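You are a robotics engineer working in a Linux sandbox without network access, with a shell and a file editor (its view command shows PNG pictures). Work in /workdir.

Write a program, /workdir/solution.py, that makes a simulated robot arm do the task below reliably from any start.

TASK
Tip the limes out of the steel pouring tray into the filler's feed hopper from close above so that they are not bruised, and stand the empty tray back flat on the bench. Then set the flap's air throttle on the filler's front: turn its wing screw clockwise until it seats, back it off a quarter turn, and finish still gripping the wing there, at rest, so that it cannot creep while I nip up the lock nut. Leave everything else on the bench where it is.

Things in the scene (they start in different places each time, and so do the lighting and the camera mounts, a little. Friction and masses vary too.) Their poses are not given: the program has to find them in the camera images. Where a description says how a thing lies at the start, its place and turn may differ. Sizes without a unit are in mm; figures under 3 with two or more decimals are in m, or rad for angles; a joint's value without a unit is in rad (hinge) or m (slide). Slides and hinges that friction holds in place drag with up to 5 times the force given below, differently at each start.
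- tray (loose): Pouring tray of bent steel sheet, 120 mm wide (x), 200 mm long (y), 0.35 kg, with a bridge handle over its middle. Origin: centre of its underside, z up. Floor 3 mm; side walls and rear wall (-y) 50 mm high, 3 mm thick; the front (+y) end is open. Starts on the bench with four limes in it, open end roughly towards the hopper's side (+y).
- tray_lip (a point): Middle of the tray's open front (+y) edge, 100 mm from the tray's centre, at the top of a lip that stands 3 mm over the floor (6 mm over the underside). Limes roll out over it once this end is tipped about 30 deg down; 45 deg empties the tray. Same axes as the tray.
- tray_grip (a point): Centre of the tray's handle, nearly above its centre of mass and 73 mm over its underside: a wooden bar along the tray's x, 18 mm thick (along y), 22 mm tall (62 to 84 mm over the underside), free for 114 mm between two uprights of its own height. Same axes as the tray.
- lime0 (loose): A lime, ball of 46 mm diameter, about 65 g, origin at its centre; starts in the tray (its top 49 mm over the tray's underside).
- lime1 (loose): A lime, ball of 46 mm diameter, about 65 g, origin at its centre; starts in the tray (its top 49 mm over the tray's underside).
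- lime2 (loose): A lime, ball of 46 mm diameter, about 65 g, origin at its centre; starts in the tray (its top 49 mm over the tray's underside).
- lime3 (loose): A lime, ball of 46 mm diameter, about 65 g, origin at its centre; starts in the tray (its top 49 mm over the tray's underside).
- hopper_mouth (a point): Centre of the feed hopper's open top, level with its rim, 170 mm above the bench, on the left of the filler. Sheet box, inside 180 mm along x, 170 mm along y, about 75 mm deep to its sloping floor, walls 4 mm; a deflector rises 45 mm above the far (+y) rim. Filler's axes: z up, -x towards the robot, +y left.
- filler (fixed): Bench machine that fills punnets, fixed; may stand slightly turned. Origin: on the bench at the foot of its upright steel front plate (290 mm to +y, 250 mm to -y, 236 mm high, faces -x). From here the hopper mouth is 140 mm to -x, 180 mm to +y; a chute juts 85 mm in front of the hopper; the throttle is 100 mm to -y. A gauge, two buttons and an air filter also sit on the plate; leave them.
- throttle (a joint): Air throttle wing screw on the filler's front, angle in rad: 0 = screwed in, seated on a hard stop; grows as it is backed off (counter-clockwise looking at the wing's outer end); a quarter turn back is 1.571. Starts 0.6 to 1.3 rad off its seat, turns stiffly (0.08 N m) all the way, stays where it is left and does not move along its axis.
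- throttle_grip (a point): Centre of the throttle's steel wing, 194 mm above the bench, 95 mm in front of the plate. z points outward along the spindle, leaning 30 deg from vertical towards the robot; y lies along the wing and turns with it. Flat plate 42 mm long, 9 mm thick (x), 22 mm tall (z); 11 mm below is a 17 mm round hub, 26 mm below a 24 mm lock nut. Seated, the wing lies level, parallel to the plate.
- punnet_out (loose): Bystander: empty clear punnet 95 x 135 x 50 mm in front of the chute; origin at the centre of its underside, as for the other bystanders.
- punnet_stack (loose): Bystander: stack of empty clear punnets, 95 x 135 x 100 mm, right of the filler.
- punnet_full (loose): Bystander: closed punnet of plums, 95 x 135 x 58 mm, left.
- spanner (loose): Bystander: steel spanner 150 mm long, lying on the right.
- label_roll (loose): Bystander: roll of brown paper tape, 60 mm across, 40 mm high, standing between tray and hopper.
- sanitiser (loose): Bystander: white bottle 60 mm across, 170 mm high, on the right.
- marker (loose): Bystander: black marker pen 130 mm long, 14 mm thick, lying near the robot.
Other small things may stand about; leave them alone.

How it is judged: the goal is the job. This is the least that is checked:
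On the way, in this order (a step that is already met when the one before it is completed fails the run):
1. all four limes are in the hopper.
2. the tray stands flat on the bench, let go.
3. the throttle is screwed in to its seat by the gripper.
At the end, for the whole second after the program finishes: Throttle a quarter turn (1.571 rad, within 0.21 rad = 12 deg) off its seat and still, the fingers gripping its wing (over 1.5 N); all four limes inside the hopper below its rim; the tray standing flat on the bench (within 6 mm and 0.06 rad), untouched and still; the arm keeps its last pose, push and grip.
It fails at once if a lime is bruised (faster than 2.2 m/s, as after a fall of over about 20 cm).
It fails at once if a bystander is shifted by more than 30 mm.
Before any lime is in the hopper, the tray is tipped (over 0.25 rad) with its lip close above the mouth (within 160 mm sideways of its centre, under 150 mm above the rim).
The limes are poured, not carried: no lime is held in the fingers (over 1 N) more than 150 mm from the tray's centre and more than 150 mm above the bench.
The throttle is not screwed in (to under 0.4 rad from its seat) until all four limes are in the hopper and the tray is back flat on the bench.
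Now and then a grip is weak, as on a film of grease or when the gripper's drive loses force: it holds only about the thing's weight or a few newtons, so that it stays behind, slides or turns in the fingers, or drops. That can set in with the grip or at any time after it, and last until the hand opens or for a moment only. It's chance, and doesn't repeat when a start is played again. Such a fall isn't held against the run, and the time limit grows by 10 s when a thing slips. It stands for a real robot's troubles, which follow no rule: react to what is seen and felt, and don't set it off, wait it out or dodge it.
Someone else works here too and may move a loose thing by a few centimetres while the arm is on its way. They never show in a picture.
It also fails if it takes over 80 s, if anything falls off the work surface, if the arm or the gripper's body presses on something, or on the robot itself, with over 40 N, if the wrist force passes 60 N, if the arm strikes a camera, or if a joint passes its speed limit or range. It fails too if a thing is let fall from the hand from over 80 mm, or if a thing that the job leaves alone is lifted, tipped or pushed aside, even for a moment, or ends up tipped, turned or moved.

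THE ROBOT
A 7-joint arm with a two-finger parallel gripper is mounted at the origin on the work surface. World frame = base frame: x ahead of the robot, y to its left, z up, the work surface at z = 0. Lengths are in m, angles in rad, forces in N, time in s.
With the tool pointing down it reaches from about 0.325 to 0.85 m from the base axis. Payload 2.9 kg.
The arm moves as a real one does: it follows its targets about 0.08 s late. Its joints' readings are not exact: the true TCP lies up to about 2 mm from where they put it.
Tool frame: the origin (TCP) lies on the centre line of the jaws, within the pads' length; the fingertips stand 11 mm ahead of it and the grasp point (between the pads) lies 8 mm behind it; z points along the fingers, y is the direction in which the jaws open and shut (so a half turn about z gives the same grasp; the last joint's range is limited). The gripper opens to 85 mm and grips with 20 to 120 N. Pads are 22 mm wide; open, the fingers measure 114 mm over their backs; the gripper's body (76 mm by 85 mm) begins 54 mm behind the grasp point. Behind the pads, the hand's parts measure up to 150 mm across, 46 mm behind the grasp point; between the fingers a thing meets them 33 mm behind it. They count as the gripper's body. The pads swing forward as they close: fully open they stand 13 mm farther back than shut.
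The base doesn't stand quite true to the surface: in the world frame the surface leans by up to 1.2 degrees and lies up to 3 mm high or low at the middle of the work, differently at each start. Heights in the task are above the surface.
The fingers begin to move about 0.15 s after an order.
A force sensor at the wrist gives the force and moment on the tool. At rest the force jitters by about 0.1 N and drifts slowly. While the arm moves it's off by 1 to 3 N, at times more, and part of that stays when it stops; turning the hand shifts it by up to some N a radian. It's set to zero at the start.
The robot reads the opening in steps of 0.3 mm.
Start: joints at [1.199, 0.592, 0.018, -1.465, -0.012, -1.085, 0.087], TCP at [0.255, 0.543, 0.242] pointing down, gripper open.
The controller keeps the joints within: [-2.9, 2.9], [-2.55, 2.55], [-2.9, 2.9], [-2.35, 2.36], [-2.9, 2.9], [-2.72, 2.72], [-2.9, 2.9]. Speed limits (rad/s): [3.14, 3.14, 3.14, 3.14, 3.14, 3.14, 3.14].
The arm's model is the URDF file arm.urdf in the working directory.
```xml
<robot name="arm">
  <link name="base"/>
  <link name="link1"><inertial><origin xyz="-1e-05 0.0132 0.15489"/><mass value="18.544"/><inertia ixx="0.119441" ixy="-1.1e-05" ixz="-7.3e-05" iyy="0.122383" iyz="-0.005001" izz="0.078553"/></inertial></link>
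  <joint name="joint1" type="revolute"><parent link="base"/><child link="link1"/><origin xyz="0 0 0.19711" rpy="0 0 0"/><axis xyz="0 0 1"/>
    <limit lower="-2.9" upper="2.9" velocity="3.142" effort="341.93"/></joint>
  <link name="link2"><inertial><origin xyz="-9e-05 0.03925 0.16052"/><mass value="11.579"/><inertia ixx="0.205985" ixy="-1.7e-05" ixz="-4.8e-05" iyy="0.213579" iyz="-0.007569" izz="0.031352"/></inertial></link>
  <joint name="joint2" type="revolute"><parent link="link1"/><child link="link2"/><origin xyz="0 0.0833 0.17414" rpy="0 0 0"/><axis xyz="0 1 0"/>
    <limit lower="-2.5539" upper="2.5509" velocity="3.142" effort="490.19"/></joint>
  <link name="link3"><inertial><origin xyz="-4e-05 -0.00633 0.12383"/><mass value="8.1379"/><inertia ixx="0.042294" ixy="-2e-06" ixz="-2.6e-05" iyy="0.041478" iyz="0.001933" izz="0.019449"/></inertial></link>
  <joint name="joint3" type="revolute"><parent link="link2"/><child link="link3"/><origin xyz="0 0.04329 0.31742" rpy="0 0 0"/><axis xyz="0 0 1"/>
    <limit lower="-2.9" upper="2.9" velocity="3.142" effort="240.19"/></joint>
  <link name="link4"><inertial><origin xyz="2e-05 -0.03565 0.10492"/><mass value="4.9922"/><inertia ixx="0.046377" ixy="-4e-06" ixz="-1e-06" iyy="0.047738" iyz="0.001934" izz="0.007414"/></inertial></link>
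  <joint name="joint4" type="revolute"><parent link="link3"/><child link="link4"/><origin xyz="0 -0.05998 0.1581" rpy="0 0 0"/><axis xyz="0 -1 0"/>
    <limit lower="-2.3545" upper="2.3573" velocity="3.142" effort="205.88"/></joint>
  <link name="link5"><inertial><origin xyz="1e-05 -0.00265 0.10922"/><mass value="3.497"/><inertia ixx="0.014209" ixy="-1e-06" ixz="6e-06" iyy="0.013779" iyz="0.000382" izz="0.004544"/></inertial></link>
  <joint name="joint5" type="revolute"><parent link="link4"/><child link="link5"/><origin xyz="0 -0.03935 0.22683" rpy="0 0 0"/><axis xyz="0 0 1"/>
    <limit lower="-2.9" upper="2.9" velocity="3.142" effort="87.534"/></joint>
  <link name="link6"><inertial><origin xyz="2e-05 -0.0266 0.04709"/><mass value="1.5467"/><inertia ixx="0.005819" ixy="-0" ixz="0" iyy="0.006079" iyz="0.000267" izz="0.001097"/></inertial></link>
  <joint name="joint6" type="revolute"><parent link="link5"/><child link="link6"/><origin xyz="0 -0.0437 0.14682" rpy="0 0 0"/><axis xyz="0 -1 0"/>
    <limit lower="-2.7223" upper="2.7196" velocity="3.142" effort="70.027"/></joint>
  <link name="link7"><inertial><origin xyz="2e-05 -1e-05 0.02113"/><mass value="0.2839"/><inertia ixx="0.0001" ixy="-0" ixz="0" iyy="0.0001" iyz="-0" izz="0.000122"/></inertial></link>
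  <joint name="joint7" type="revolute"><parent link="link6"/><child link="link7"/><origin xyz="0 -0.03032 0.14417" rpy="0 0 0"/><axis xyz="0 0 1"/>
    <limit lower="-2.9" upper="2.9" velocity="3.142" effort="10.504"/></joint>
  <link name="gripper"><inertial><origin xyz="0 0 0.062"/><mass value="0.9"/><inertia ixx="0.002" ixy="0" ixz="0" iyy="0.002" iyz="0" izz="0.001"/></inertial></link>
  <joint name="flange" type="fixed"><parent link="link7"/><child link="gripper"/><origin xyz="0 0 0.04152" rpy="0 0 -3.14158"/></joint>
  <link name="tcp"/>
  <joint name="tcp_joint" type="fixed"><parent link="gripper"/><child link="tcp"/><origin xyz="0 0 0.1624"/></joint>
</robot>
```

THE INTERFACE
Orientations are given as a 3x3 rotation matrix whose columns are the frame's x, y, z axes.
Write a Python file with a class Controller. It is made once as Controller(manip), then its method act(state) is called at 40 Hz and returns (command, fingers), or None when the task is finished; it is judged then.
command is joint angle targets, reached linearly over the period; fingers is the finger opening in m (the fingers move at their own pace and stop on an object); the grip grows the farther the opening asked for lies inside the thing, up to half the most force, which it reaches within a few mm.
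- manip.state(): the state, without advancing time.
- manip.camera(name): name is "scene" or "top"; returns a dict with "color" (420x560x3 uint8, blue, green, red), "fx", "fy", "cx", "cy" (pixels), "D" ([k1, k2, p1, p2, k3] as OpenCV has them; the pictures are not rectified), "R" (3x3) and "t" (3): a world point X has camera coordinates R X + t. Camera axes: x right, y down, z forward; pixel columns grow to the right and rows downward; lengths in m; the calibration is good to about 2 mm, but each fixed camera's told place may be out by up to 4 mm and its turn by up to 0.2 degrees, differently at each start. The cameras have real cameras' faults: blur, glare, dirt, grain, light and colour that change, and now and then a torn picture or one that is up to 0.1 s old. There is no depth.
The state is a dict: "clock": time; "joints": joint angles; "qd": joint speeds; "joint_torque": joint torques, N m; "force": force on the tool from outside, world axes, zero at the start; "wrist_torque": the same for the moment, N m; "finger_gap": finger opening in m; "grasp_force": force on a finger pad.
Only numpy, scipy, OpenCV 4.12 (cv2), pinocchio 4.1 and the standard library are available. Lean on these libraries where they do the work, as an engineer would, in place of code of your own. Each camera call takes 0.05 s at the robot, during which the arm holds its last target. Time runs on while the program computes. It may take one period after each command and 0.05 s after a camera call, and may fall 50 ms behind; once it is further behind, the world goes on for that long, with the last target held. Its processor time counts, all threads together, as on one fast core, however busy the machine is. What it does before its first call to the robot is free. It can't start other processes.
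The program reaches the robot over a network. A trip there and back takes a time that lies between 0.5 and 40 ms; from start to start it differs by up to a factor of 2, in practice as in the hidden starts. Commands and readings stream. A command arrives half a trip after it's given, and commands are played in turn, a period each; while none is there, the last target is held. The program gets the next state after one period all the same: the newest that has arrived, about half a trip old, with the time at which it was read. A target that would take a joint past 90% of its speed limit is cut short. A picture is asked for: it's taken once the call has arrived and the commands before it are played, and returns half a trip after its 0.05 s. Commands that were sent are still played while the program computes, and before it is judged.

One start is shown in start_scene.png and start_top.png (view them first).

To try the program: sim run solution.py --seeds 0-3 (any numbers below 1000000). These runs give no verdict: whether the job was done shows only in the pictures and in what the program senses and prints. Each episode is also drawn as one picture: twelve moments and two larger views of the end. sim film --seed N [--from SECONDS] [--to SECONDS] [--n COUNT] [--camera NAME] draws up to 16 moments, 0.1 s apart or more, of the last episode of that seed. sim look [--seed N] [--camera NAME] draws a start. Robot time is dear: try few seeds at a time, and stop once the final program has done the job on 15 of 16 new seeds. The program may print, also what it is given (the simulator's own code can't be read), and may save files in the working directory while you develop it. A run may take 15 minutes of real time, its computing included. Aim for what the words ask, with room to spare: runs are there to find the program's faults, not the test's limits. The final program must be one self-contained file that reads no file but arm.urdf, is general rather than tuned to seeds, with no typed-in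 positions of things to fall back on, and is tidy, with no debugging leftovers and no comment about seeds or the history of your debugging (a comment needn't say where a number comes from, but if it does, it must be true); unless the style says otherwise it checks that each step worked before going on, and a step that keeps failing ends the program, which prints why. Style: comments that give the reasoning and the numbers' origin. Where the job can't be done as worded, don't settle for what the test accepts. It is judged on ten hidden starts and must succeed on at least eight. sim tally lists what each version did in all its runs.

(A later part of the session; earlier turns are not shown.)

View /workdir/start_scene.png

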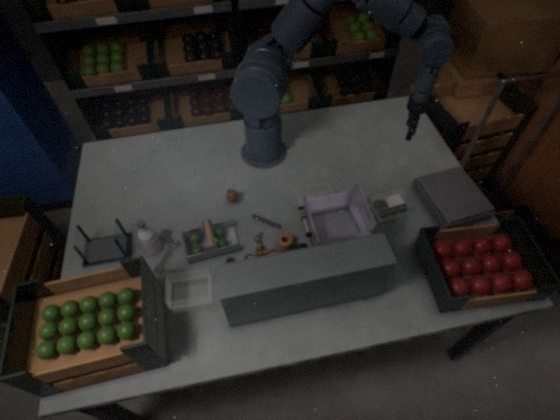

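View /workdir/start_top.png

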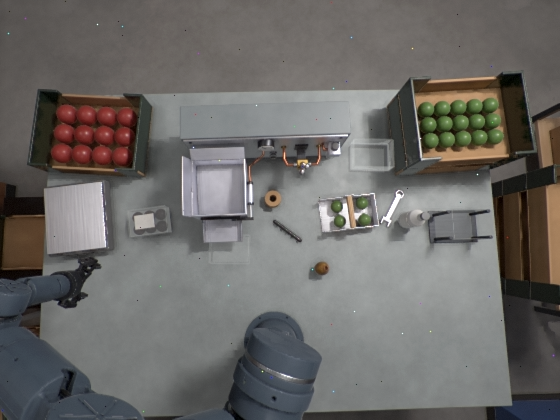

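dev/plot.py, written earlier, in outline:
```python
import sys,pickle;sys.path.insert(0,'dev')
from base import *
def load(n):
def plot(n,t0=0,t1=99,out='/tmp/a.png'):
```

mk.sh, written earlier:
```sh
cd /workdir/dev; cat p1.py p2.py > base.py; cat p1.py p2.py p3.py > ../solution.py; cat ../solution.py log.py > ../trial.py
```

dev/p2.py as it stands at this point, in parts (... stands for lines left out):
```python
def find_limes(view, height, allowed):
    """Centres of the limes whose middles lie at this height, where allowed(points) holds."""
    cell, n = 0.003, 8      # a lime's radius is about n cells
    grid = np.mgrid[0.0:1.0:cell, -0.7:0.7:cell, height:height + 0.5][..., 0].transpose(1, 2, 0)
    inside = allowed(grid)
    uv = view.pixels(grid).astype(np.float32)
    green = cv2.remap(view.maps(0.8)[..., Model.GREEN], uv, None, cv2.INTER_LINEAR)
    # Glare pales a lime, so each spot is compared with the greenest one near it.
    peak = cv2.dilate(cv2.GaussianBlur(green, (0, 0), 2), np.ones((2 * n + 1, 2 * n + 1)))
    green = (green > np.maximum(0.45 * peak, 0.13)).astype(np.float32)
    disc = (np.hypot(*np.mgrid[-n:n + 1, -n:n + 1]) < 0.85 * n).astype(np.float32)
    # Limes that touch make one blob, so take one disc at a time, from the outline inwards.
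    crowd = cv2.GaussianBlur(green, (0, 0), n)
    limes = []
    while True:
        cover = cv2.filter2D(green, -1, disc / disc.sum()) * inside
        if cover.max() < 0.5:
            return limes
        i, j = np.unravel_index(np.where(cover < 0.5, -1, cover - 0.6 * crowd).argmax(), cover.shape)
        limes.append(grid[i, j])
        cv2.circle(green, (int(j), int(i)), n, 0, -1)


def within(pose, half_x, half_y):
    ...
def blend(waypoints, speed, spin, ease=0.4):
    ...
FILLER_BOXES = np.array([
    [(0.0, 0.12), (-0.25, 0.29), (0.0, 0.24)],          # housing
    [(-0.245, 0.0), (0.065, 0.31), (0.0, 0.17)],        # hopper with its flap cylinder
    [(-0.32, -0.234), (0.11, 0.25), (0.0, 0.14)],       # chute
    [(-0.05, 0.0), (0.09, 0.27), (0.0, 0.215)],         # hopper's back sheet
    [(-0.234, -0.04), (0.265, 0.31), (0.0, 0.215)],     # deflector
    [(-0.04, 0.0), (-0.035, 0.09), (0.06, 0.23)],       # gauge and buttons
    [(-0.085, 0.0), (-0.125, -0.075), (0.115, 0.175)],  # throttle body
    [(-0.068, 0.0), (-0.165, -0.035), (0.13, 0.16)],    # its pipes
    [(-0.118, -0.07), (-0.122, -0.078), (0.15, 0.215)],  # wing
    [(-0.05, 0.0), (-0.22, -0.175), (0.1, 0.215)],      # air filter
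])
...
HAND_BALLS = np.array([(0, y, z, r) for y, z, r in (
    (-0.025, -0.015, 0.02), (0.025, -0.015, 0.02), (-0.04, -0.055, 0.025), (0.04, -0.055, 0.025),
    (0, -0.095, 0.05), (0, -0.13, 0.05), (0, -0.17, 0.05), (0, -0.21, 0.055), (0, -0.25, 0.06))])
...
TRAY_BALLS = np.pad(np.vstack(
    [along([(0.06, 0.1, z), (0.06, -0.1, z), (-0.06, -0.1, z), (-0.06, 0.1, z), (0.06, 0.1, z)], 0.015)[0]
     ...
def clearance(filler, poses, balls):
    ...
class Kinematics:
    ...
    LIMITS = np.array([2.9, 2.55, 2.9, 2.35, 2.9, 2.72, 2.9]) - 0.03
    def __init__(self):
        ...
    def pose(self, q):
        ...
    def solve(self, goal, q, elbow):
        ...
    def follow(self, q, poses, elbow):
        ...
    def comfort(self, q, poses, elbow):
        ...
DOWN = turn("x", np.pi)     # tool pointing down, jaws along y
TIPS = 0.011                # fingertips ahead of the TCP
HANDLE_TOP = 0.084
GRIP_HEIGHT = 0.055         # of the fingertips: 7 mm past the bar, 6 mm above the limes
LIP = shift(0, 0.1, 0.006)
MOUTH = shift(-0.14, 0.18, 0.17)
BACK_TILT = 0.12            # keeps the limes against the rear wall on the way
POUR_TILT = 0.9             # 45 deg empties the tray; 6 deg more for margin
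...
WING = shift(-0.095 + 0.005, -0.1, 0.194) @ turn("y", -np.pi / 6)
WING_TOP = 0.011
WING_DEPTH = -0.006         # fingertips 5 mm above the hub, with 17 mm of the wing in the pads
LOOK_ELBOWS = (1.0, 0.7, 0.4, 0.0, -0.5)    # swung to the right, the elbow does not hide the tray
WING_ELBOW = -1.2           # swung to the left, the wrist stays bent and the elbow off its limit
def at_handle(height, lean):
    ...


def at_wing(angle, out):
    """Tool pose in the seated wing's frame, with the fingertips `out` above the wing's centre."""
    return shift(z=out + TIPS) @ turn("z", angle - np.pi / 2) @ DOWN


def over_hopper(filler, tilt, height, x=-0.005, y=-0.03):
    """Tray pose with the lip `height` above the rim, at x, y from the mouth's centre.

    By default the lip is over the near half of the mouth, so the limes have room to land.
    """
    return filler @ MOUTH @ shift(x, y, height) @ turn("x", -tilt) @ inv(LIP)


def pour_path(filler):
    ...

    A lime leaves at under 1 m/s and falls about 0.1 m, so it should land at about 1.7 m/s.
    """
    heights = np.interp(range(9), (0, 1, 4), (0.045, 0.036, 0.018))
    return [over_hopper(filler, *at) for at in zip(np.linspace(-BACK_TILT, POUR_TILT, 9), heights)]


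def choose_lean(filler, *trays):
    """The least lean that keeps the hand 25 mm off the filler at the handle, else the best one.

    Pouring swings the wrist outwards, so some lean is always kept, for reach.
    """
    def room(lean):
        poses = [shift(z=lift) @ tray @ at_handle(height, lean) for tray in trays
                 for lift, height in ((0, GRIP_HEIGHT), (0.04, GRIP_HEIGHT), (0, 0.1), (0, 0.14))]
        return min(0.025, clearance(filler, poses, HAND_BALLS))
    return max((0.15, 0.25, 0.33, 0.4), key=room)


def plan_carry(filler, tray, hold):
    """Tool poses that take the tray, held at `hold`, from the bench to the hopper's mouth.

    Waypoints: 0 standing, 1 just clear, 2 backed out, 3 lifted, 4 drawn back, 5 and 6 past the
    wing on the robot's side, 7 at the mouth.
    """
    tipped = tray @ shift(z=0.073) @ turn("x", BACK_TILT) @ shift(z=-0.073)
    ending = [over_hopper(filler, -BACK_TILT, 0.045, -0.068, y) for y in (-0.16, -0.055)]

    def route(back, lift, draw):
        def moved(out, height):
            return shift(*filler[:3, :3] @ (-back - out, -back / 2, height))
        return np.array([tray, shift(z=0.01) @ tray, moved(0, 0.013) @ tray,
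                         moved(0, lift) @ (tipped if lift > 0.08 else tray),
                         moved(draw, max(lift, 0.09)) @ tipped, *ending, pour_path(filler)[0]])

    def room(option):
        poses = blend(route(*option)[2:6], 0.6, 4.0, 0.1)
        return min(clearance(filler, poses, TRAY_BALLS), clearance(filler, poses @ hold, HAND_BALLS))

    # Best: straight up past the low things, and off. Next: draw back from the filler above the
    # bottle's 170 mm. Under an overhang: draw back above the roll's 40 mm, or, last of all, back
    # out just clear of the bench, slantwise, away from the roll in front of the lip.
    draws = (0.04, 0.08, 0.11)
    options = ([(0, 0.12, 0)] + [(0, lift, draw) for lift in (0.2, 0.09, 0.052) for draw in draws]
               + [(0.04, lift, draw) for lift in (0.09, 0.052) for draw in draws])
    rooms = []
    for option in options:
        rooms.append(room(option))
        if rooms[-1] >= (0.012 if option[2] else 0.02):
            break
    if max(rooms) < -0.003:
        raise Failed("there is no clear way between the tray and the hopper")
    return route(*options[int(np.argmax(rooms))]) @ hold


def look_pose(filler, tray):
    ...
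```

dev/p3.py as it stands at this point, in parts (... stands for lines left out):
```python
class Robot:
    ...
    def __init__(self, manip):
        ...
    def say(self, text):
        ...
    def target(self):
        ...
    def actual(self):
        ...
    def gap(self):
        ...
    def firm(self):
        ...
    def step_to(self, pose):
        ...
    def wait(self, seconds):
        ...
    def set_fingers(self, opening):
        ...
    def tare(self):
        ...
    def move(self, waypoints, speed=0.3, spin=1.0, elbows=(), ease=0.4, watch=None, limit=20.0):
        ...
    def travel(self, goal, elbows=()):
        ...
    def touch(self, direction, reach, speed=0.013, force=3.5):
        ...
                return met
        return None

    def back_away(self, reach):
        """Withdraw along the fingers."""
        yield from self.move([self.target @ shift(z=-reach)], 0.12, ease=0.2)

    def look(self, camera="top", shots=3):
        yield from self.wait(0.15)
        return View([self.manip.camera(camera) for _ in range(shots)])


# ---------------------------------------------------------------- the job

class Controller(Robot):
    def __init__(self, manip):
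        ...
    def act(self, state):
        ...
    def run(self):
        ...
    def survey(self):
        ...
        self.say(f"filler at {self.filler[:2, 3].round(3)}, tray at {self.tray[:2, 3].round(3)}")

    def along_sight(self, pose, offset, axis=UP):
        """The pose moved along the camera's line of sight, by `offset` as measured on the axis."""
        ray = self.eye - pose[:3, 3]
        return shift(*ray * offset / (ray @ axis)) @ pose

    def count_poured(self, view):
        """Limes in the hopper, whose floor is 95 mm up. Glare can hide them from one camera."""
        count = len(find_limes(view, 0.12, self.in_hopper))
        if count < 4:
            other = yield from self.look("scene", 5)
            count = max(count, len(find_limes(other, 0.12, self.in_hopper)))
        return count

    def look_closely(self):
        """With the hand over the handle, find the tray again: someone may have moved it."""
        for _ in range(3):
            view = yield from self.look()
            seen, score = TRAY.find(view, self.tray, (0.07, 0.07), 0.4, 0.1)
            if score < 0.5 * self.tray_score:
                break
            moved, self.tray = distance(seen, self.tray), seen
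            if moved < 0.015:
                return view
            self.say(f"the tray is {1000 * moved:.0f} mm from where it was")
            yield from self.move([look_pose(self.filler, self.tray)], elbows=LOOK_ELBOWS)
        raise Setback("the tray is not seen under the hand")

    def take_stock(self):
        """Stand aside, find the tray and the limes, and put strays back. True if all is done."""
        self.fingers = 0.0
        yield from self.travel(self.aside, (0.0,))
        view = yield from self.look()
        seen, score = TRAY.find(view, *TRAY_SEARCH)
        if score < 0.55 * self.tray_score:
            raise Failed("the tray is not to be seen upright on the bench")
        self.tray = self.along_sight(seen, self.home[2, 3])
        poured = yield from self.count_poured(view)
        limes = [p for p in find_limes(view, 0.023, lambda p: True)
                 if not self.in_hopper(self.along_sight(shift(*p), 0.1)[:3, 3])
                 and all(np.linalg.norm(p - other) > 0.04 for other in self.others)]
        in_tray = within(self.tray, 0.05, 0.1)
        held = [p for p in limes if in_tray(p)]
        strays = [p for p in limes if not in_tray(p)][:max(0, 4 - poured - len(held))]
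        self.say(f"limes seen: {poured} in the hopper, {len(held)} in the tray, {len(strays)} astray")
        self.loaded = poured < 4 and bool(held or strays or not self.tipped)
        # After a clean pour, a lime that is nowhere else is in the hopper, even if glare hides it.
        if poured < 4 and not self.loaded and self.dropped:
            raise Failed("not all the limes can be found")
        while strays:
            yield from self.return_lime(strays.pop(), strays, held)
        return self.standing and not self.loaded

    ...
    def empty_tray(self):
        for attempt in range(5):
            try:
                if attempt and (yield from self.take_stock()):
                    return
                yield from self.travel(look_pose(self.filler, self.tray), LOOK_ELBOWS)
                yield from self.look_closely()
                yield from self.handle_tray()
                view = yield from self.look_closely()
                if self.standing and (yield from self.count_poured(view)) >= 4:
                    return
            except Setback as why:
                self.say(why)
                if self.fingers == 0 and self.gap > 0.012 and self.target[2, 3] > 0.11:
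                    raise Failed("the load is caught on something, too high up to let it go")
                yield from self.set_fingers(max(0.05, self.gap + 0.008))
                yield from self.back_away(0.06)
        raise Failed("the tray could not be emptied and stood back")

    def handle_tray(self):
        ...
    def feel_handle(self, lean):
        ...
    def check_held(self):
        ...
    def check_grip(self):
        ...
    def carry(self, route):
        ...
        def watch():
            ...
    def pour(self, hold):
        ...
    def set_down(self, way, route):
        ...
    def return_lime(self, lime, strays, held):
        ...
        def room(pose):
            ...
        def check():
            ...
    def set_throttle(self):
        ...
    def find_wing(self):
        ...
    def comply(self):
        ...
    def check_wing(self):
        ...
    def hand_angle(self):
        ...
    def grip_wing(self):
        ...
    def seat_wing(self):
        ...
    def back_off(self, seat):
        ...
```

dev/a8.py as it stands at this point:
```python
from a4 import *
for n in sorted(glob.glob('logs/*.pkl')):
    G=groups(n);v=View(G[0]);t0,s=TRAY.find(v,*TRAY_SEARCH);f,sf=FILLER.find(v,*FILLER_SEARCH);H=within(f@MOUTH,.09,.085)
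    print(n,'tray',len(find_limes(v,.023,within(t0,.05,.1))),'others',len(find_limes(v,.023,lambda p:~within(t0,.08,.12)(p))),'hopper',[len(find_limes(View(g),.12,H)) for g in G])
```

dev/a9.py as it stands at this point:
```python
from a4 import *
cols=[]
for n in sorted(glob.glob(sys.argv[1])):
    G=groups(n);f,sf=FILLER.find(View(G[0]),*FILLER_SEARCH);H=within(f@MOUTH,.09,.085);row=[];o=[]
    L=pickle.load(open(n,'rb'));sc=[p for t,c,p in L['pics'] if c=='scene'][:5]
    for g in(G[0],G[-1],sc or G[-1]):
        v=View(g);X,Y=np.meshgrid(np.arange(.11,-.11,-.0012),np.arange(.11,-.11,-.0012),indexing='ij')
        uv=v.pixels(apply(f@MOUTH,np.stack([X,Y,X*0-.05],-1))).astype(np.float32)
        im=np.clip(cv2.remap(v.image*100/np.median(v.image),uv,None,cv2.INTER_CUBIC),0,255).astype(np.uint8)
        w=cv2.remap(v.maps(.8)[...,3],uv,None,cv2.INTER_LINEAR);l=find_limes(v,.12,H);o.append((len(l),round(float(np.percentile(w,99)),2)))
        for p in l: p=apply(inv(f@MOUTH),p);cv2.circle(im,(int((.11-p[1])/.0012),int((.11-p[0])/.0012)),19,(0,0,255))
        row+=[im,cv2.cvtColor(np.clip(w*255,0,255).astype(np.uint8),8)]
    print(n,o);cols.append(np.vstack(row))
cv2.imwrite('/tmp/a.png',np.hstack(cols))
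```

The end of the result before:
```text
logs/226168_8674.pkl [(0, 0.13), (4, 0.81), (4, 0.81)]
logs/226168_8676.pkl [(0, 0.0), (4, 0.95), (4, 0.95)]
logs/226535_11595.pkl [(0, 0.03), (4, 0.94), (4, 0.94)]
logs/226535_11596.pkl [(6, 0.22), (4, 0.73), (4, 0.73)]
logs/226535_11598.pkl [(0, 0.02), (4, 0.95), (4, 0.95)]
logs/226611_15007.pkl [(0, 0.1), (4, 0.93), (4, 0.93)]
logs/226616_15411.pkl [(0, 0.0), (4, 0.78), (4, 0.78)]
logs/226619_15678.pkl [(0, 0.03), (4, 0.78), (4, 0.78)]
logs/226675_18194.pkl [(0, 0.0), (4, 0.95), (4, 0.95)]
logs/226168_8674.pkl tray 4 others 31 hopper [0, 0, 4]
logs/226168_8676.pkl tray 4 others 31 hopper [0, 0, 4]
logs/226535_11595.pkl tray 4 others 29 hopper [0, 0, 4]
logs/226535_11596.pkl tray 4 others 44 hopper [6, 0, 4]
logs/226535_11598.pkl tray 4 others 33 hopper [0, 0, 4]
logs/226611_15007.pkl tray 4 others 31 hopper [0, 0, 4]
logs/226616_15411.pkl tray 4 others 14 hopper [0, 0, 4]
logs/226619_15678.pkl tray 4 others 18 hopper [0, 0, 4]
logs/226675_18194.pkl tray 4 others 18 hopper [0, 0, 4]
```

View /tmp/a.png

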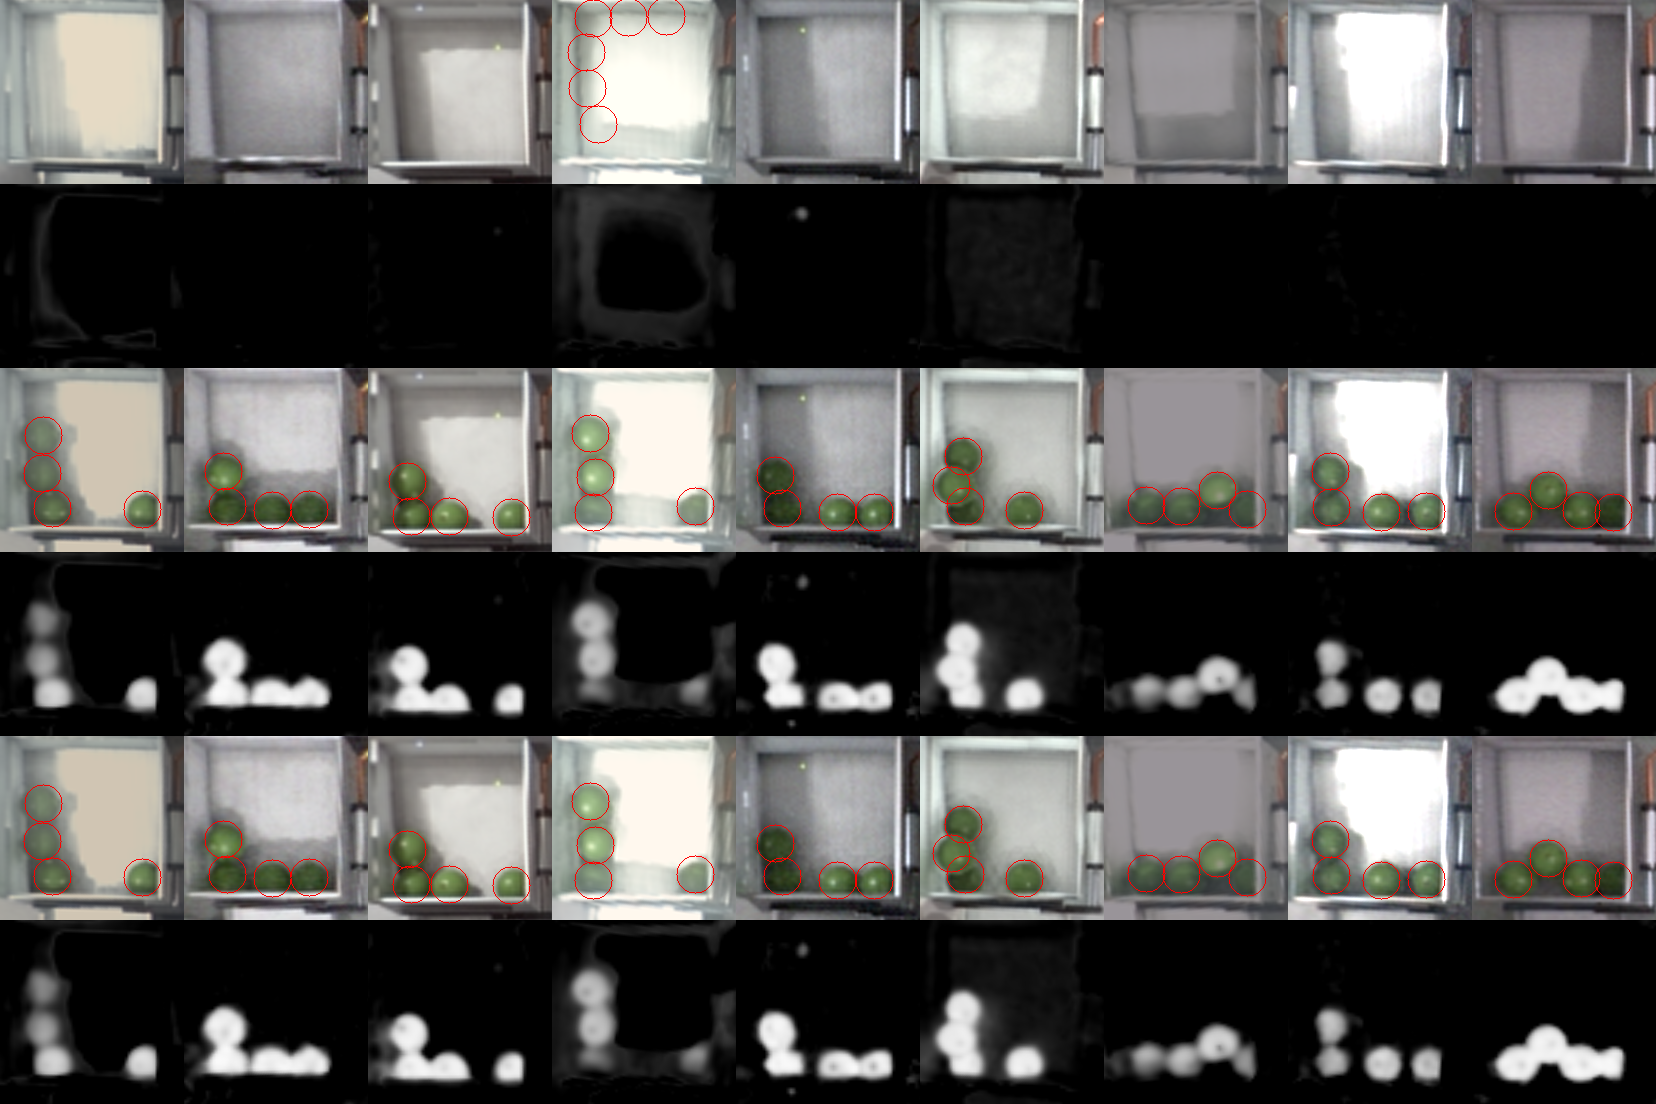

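```bash
cd /workdir/dev; python3 - <<'E'
s=open('p2.py').read()
s=s.replace("0.45 * peak, 0.13","0.45 * peak, 0.22").replace("(0.012 if option[2] else 0.02)","(0.014 if option[2] else 0.02)")
a=s.index("def over_hopper");b=s.index("def choose_lean")
s=s[:a]+'''def over_hopper(filler, tilt, x, y, height):
    """Tray pose, tipped by `tilt`, with the lip at x, y and a height from the mouth's centre."""
    return filler @ MOUTH @ shift(x, y, height) @ turn("x", -tilt) @ inv(LIP)


def pour_path(filler):
    """The tray tips about its lip, over the near half of the mouth, so the limes have room to land.

    As the underside swings clear of the rim and the wing, the lip sinks and draws back. A lime
    leaves at under 1 m/s and falls about 0.1 m, so it should land at about 1.7 m/s.
    """
    tilts = np.linspace(-BACK_TILT, POUR_TILT, 9)
    ys = np.interp(tilts, (0.1, 0.4), (-0.028, -0.052))
    heights = np.interp(tilts, (-BACK_TILT, 0, 0.4), (0.045, 0.036, 0.018))
    return np.array([over_hopper(filler, tilt, -0.003, y, h) for tilt, y, h in zip(tilts, ys, heights)])


'''+s[b:]
s=s.replace("over_hopper(filler, -BACK_TILT, 0.045, -0.068, y) for y in (-0.16, -0.055)","over_hopper(filler, -BACK_TILT, -0.068, y, 0.045) for y in (-0.16, -0.045)")
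open('p2.py','w').write(s)
s=open('p3.py').read()
s=s.replace("self.loaded = poured < 4 and bool(held or strays or not self.tipped)","self.loaded = not self.tipped or (poured < 4 and bool(held or strays))")
open('p3.py','w').write(s)
E
cat >> log.py <<'E'
    def count_poured(s, view):
        o = yield from s.look("scene", 5)
        s.say(f"[dev] top {len(find_limes(view, 0.12, s.in_hopper))} scene {len(find_limes(o, 0.12, s.in_hopper))} home z {s.home[2,3]:.4f}")
        return (yield from super().count_poured(view))
    def back_off(s, seat):
        w = inv(s.filler @ WING); a = (w @ s.actual)[:3, 3]
        yield from super().back_off(seat)
        s.say(f"[dev] axis {a[0]:.4f} {(w @ s.actual)[1,3]:.4f} {a[2]-0.005:.4f} F {np.linalg.norm(s.state['force']):.1f}")
E
sh mk.sh; cd ..; mkdir -p old; mv logs/* old/; time sim run trial.py --seeds 0,1,4,7,8,18
```

```text
seed 0: ran (43.86 s, 2.66 s of it while the program computed)
  peaks (forces smoothed over 0.04 s; joint_speed as a share of its limit): {'wrist_N': 16.52, 'joint_speed': 0.63}
  printed:
    logs/227440_24229.pkl
      0.1 s  filler at [ 0.65  -0.026], tray at [ 0.505 -0.238]
     23.9 s  [dev] top 2 scene 5 home z -0.0005
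     24.8 s  the limes are poured and the tray is back on the bench
     37.1 s  seated at 0.014 rad with 0.62 N m, after a drag of 0.20 N m
     42.6 s  done: throttle 1.561 rad off its seat, gripped with 59 N
     42.6 s  [dev] axis -0.0014 -0.0010 0.0047 F 8.9
seed 1: ran (44.87 s, 2.48 s of it while the program computed)
  peaks (forces smoothed over 0.04 s; joint_speed as a share of its limit): {'wrist_N': 18.8, 'joint_speed': 0.64}
  printed:
    logs/227440_24227.pkl
      0.1 s  filler at [0.589 0.093], tray at [ 0.52  -0.125]
     25.4 s  [dev] top 4 scene 4 home z -0.0004
     25.4 s  the limes are poured and the tray is back on the bench
     38.2 s  seated at 0.003 rad with 0.55 N m, after a drag of 0.12 N m
     43.6 s  done: throttle 1.579 rad off its seat, gripped with 62 N
     43.6 s  [dev] axis 0.0042 -0.0057 -0.0009 F 14.2
seed 4: ran (43.2 s, 2.17 s of it while the program computed)
  peaks (forces smoothed over 0.04 s; joint_speed as a share of its limit): {'wrist_N': 19.18, 'joint_speed': 0.64}
  printed:
    logs/227440_24230.pkl
      0.1 s  filler at [0.64  0.118], tray at [ 0.514 -0.13 ]
     23.8 s  [dev] top 4 scene 5 home z 0.0034
     23.8 s  the limes are poured and the tray is back on the bench
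     36.5 s  seated at 0.007 rad with 0.53 N m, after a drag of 0.16 N m
     41.9 s  done: throttle 1.579 rad off its seat, gripped with 59 N
     41.9 s  [dev] axis 0.0049 0.0039 0.0018 F 2.1
seed 7: ran (42.6 s, 2.34 s of it while the program computed)
  peaks (forces smoothed over 0.04 s; joint_speed as a share of its limit): {'wrist_N': 13.04, 'joint_speed': 0.64}
  printed:
    logs/227439_24228.pkl
      0.1 s  filler at [0.697 0.134], tray at [ 0.506 -0.203]
     23.3 s  [dev] top 4 scene 9 home z -0.0020
     23.3 s  the limes are poured and the tray is back on the bench
     35.9 s  seated at 0.019 rad with 0.77 N m, after a drag of 0.36 N m
     41.3 s  done: throttle 1.565 rad off its seat, gripped with 61 N
     41.3 s  [dev] axis 0.0027 0.0021 0.0042 F 12.5
seed 8: ran (42.52 s, 1.46 s of it while the program computed)
  peaks (forces smoothed over 0.04 s; joint_speed as a share of its limit): {'wrist_N': 18.43, 'joint_speed': 0.64}
  printed:
    logs/227521_28017.pkl
      0.1 s  filler at [0.654 0.051], tray at [ 0.475 -0.267]
     23.1 s  [dev] top 4 scene 7 home z 0.0002
     23.1 s  the limes are poured and the tray is back on the bench
     35.8 s  seated at -0.013 rad with 0.63 N m, after a drag of 0.27 N m
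     41.2 s  done: throttle 1.559 rad off its seat, gripped with 58 N
     41.2 s  [dev] axis 0.0013 0.0033 0.0009 F 7.5
seed 18: ran (40.53 s, 1.95 s of it while the program computed)
  peaks (forces smoothed over 0.04 s; joint_speed as a share of its limit): {'wrist_N': 17.22, 'joint_speed': 0.63}
  printed:
    logs/227523_28021.pkl
      0.1 s  filler at [0.696 0.01 ], tray at [ 0.503 -0.187]
     21.7 s  [dev] top 4 scene 3 home z 0.0019
     21.7 s  the limes are poured and the tray is back on the bench
     33.8 s  seated at -0.017 rad with 0.63 N m, after a drag of 0.27 N m
     39.2 s  done: throttle 1.565 rad off its seat, gripped with 58 N
     39.2 s  [dev] axis 0.0036 -0.0004 0.0059 F 7.7
seed 0 drawn, picture: /workdir/pics/film_24_0.png
seed 1 drawn, picture: /workdir/pics/film_24_1.png
seed 4 drawn, picture: /workdir/pics/film_24_4.png
seed 7 drawn, picture: /workdir/pics/film_24_7.png
seed 8 drawn, picture: /workdir/pics/film_24_8.png
seed 18 drawn, picture: /workdir/pics/film_24_18.png
6 run

real	3m8.578s
user	0m0.036s
sys	0m0.004s
```

```bash
cd /workdir; sed -i 's/G\[0\],G\[-1\],sc/G[-1],sc/' dev/a9.py; python3 dev/a9.py 'logs/*.pkl'; cp /tmp/a.png /tmp/c.png; python3 dev/plot.py logs/227521_28017.pkl
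```

View /tmp/c.png

View /tmp/a.png

```bash
cd /workdir; sim film --seed 8 --from 12.6 --to 15.0 --n 16 --camera scene
```

```text
logs/227439_24228.pkl [(4, 0.94), (9, 1.0)]
logs/227440_24227.pkl [(4, 0.72), (4, 0.61)]
logs/227440_24229.pkl [(2, 0.63), (5, 0.79)]
logs/227440_24230.pkl [(4, 0.96), (5, 0.98)]
logs/227521_28017.pkl [(4, 0.94), (7, 0.88)]
logs/227523_28021.pkl [(4, 0.76), (3, 0.53)]
```

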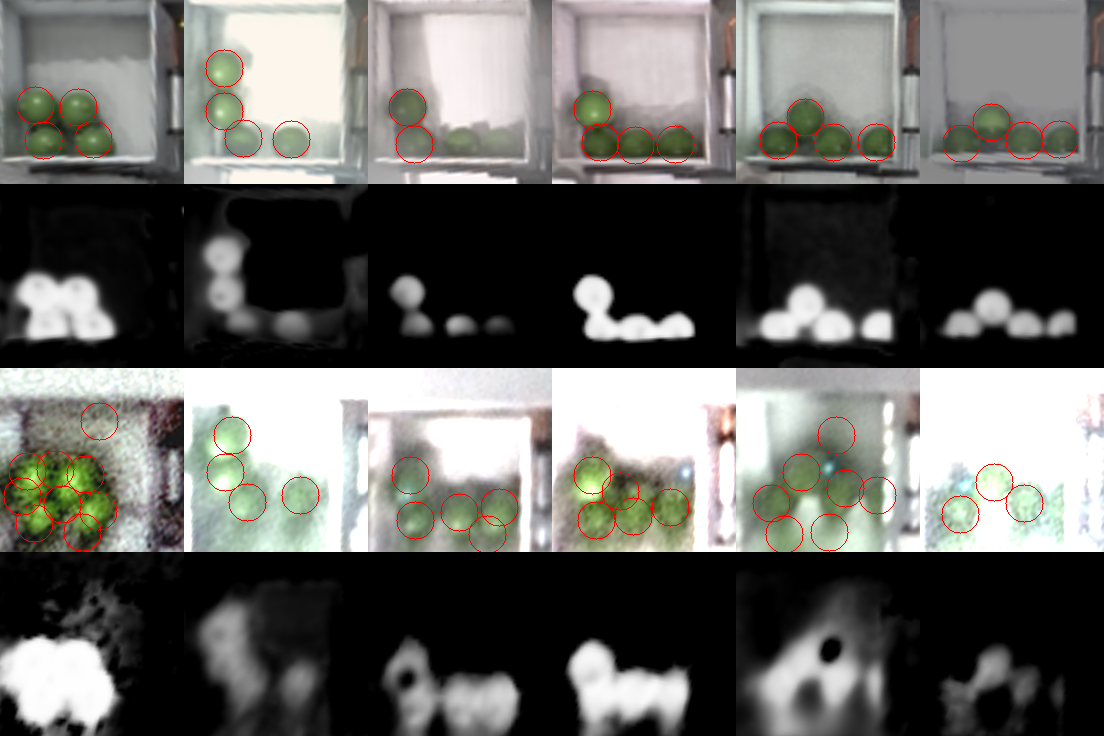

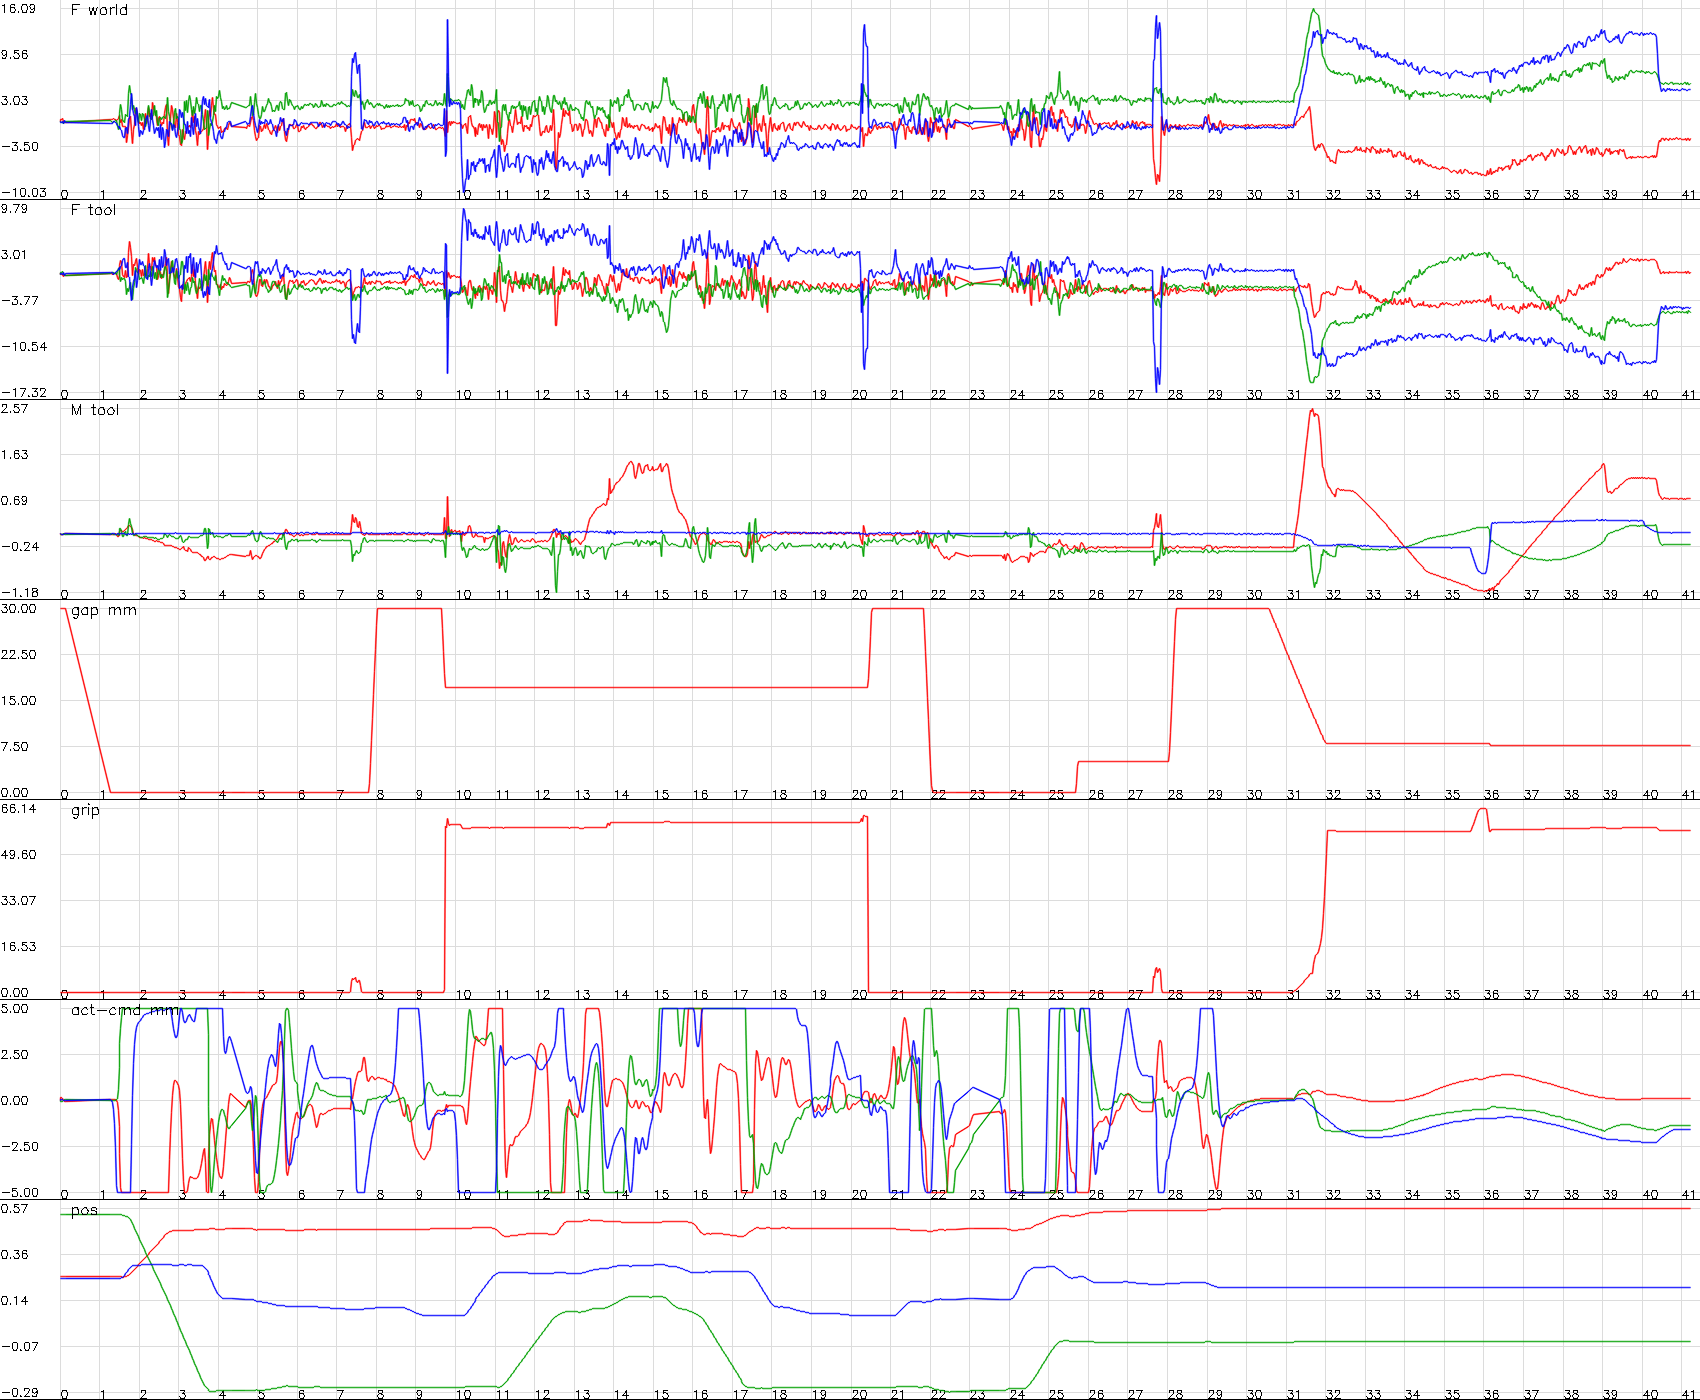

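```text
picture: /workdir/pics/part_0_8.png
```

View /workdir/pics/part_0_8.png

```bash
cd /workdir; cat > dev/a10.py <<'E'
from plot import *
import glob
np.set_printoptions(precision=2,suppress=True,linewidth=250)
for n in sorted(glob.glob('logs/*.pkl')):
    L,D=load(n);tilt=np.arcsin(D['A'][:,2,1]);k=np.where((tilt>.05)&(D['grasp_force']>30)&(abs(D['finger_gap']-.017)<.002))[0][0]
    print(n,'t %.2f'%D['clock'][k]);print(tilt[k:k+30:2]);print(D['grasp_force'][k:k+30:2]);print(D['force'][k:k+30:2,2])
E
python3 dev/a10.py
```

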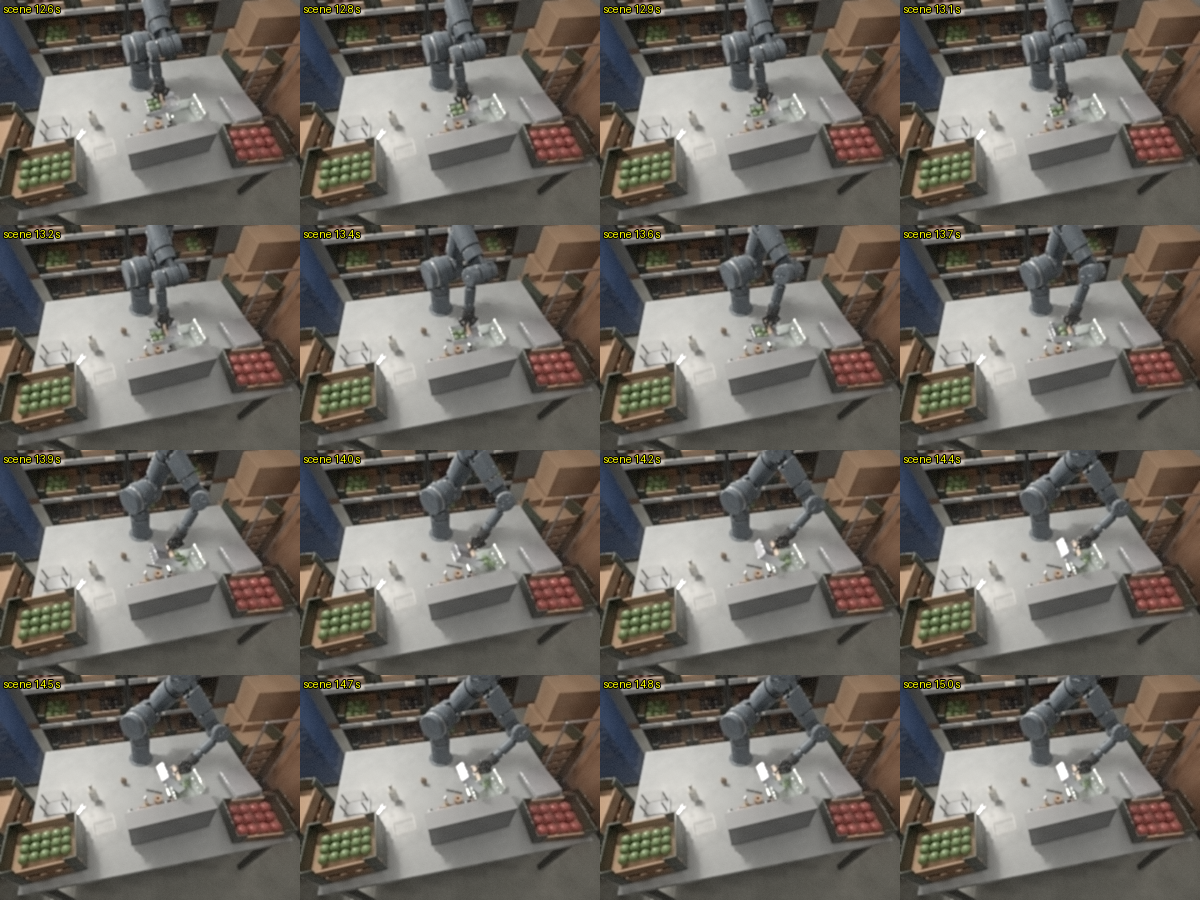

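```text
logs/227439_24228.pkl t 13.93
[0.06 0.1  0.15 0.19 0.24 0.28 0.33 0.37 0.42 0.46 0.5  0.55 0.59 0.64 0.68]
[59.31 59.32 59.3  59.23 59.23 59.39 59.41 59.39 59.37 60.94 61.73 61.85 61.88 61.83 61.78]
[-7.31 -6.79 -6.43 -5.72 -5.71 -5.17 -5.37 -5.88 -6.39 -5.47 -5.03 -4.14 -3.97 -3.63 -4.26]
logs/227440_24227.pkl t 14.23
[0.05 0.09 0.13 0.16 0.2  0.24 0.28 0.33 0.38 0.42 0.47 0.51 0.56 0.6  0.65]
[59.23 59.29 59.12 59.29 59.32 59.35 59.36 59.33 59.29 59.16 60.84 61.93 61.94 61.93 61.93]
[-5.32 -6.19 -6.4  -5.11 -5.82 -6.73 -6.11 -6.06 -7.07 -6.74 -4.1  -4.5  -3.03 -1.37 -3.45]
logs/227440_24229.pkl t 13.79
[0.06 0.1  0.15 0.19 0.24 0.28 0.33 0.37 0.42 0.46 0.5  0.55 0.59 0.64 0.68]
[59.5  59.55 59.62 59.61 59.58 59.57 59.56 59.54 59.54 60.4  61.42 61.68 61.48 61.54 61.51]
[-4.39 -5.53 -5.72 -5.26 -3.8  -5.22 -4.34 -5.81 -5.6  -5.21 -3.98 -2.64 -2.72 -4.69 -2.66]
logs/227440_24230.pkl t 13.36
[0.07 0.12 0.16 0.21 0.25 0.3  0.34 0.39 0.43 0.48 0.52 0.57 0.61 0.66 0.7 ]
[59.06 59.03 58.88 58.94 59.04 59.11 59.14 59.18 59.25 60.37 61.06 61.14 60.3  60.57 60.51]
[-5.59 -5.82 -4.97 -5.15 -5.87 -6.49 -5.09 -5.67 -5.82 -4.86 -3.76 -4.26 -2.43 -2.3  -3.91]
logs/227521_28017.pkl t 13.42
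[0.07 0.11 0.16 0.2  0.25 0.29 0.34 0.38 0.43 0.47 0.52 0.56 0.61 0.65 0.7 ]
[59.06 59.08 59.06 59.03 59.   59.06 59.07 59.04 59.04 60.58 61.04 61.05 61.03 61.02 61.  ]
[-4.97 -5.64 -6.   -5.58 -4.71 -5.94 -6.19 -5.91 -6.24 -3.94 -3.35 -3.06 -2.48 -3.63 -3.58]
logs/227523_28021.pkl t 12.78
[0.05 0.1  0.14 0.18 0.23 0.27 0.31 0.36 0.4  0.45 0.49 0.54 0.58 0.63 0.67]
[59.3  59.36 59.35 59.31 59.38 59.39 59.36 59.32 59.34 60.53 60.66 61.42 61.52 61.38 61.37]
[-6.82 -6.66 -6.69 -7.4  -4.75 -4.19 -4.7  -5.45 -5.54 -4.54 -3.32 -3.58 -3.89 -3.82 -2.14]
```

```bash
cd /workdir/dev; python3 - <<'E'
s=open('p2.py').read()
s=s.replace("cover.max() < 0.5","cover.max() < 0.43").replace("np.where(cover < 0.5,","np.where(cover < 0.43,")
s=s.replace("        if cover.max() < 0.43:","        if cover.max() < 0.43:      # a wall may hide half of a lime")
open('p2.py','w').write(s)
s=open('p3.py').read()
a=s.index("    def count_poured");b=s.index("    def look_closely")
s=s[:a]+'''    def count_poured(self, view):
        """Limes seen in the hopper, whose floor is 95 mm up."""
        return len(find_limes(view, 0.12, self.in_hopper))

'''+s[b:]
s=s.replace("poured = yield from self.count_poured(view)","poured = self.count_poured(view)").replace("(yield from self.count_poured(view)) >= 4","self.count_poured(view) >= 4")
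s=s.replace('''    def look(self, camera="top", shots=3):
        yield from self.wait(0.15)
        return View([self.manip.camera(camera) for _ in range(shots)])''','''    def look(self, shots=3):
        yield from self.wait(0.15)
        return View([self.manip.camera("top") for _ in range(shots)])''')
open('p3.py','w').write(s)
s=open('log.py').read()
a=s.index("    def count_poured");b=s.index("    def back_off")
open('log.py','w').write(s[:a]+s[b:])
E
cat > fault.py <<'E'

_L = Controller
class Controller(_L):
    n = {}; weak = None; until = -1
    def once(s, k):
        if k in MODE and k not in s.n: s.n[k] = 1; s.say('[fault] ' + k); return True
    def survey(s):
        yield from super().survey()
        if s.once('nudge'): s.tray = s.home = s.tray @ planar(0.025, 0.03, 0.1)
    def find_wing(s):
        f = s.filler
        if s.once('wingoff'): s.filler = f @ shift(-0.012, -0.016)
        yield from super().find_wing()
        s.filler = f
    def carry(s, route):
        if s.once('spill'):
            hold = inv(s.tray) @ route[0]
            yield from s.move([shift(z=.006) @ s.tray @ hold, shift(z=.006) @ s.tray @ LIP @ turn('x', -SP) @ inv(LIP) @ hold], .1, .5)
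            yield from s.wait(.3)
            yield from s.move([shift(z=.02) @ s.tray @ hold], .1, .8)
            s.fingers = .03; yield from s.wait(.4); s.fingers = 0; yield from s.wait(.6); s.check_held()
        yield from super().carry(route)
    def act(s, st):
        r = super().act(st)
        if r is None: return r
        q, f = r; z = s.target[2, 3]; held = f == 0 and s.firm and s.gap > .012; wing = f == 0 and s.firm and s.gap < .012
        if f > .02: s.weak = None
        if held and z > .07 and not s.tipped and s.once('weak'): s.weak = .0176
        if held and z > .075 and not s.tipped and s.once('drop'): s.until = st['clock'] + .25
        if held and z < .17 and s.tipped and s.once('dropempty'): s.until = st['clock'] + .25
        if wing and s.angle < .5 and s.once('wing1'): s.weak = .0095
        if wing and s.angle > 1.2 and s.once('wing2'): s.weak = .012
        if st['clock'] < s.until: f = .03
        return q, (s.weak or f)
E
sh mk.sh; cd ..; rm -f logs/*; mkf(){ (cat trial.py; echo "MODE='$2'.split(); SP=0.5"; cat dev/fault.py) > $1.py; }; mkf fa "weak wing1 nudge"; mkf fb "drop wingoff wing2"; mkf fc "spill"; mkf fd "dropempty"
(sim run fa.py --seeds 9 >/tmp/fa 2>&1; sim run fb.py --seeds 10 >/tmp/fb 2>&1; sim run fc.py --seeds 3 >/tmp/fc 2>&1; sim run fd.py --seeds 12 >/tmp/fd 2>&1); cat /tmp/f[a-d]
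```

```text
seed 9: ran (60.87 s, 2.08 s of it while the program computed)
  peaks (forces smoothed over 0.04 s; joint_speed as a share of its limit): {'wrist_N': 22.56, 'joint_speed': 0.64}
  printed:
    logs/227704_1802.pkl
      0.1 s  filler at [0.652 0.125], tray at [ 0.488 -0.143]
      0.1 s  [fault] nudge
      3.9 s  the tray is 38 mm from where it was
     10.5 s  [fault] weak
     12.8 s  the grip on the tray is weak or askew
     16.9 s  limes seen: 0 in the hopper, 4 in the tray, 0 astray
     37.8 s  the limes are poured and the tray is back on the bench
     48.1 s  [fault] wing1
     48.3 s  the grip on the wing is weak or askew
     54.2 s  seated at -0.013 rad with 0.59 N m, after a drag of 0.22 N m
     59.6 s  done: throttle 1.566 rad off its seat, gripped with 59 N
     59.6 s  [dev] axis -0.0031 0.0022 0.0019 F 2.9
seed 9 drawn, picture: /workdir/pics/film_25_9.png
1 run
seed 10: ran (68.11 s, 2.91 s of it while the program computed)
  peaks (forces smoothed over 0.04 s; joint_speed as a share of its limit): {'wrist_N': 22.2, 'joint_speed': 0.64}
  printed:
    logs/227817_3975.pkl
      0.1 s  filler at [0.58  0.106], tray at [ 0.525 -0.254]
     10.8 s  [fault] drop
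     11.4 s  the tray is not in the fingers
     15.8 s  limes seen: 0 in the hopper, 4 in the tray, 0 astray
     41.1 s  the limes are poured and the tray is back on the bench
     41.1 s  [fault] wingoff
     46.8 s  the wing is not where it was seen
     57.4 s  seated at 0.013 rad with 0.68 N m, after a drag of 0.26 N m
     60.3 s  [fault] wing2
     60.5 s  the grip on the wing is weak or askew
     66.8 s  done: throttle 1.567 rad off its seat, gripped with 58 N
     66.8 s  [dev] axis 0.0012 0.0024 0.0041 F 9.8
seed 10 drawn, picture: /workdir/pics/film_26_10.png
1 run
seed 3: ran (11.69 s, 0.84 s of it while the program computed)
  peaks (forces smoothed over 0.04 s; joint_speed as a share of its limit): {'wrist_N': 14.52, 'joint_speed': 0.63}
  printed:
    logs/227957_5938.pkl
      0.1 s  filler at [0.715 0.079], tray at [ 0.352 -0.298]
     10.4 s  [fault] spill
     10.4 s  stopped: the arm cannot reach [ 0.36  -0.277  0.092] in the pose needed
seed 3 drawn, picture: /workdir/pics/film_27_3.png
1 run
seed 12: ran (49.1 s, 1.63 s of it while the program computed)
  peaks (forces smoothed over 0.04 s; joint_speed as a share of its limit): {'wrist_N': 15.92, 'joint_speed': 0.62}
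  printed:
    logs/227987_6724.pkl
      0.1 s  filler at [0.665 0.029], tray at [ 0.481 -0.186]
     15.5 s  [fault] dropempty
     16.0 s  the tray is not in the fingers
     20.3 s  limes seen: 4 in the hopper, 0 in the tray, 0 astray
     30.4 s  the limes are poured and the tray is back on the bench
     42.4 s  seated at -0.018 rad with 0.74 N m, after a drag of 0.38 N m
     47.8 s  done: throttle 1.559 rad off its seat, gripped with 59 N
     47.8 s  [dev] axis 0.0023 0.0009 0.0054 F 9.1
seed 12 drawn, picture: /workdir/pics/film_28_12.png
1 run
```

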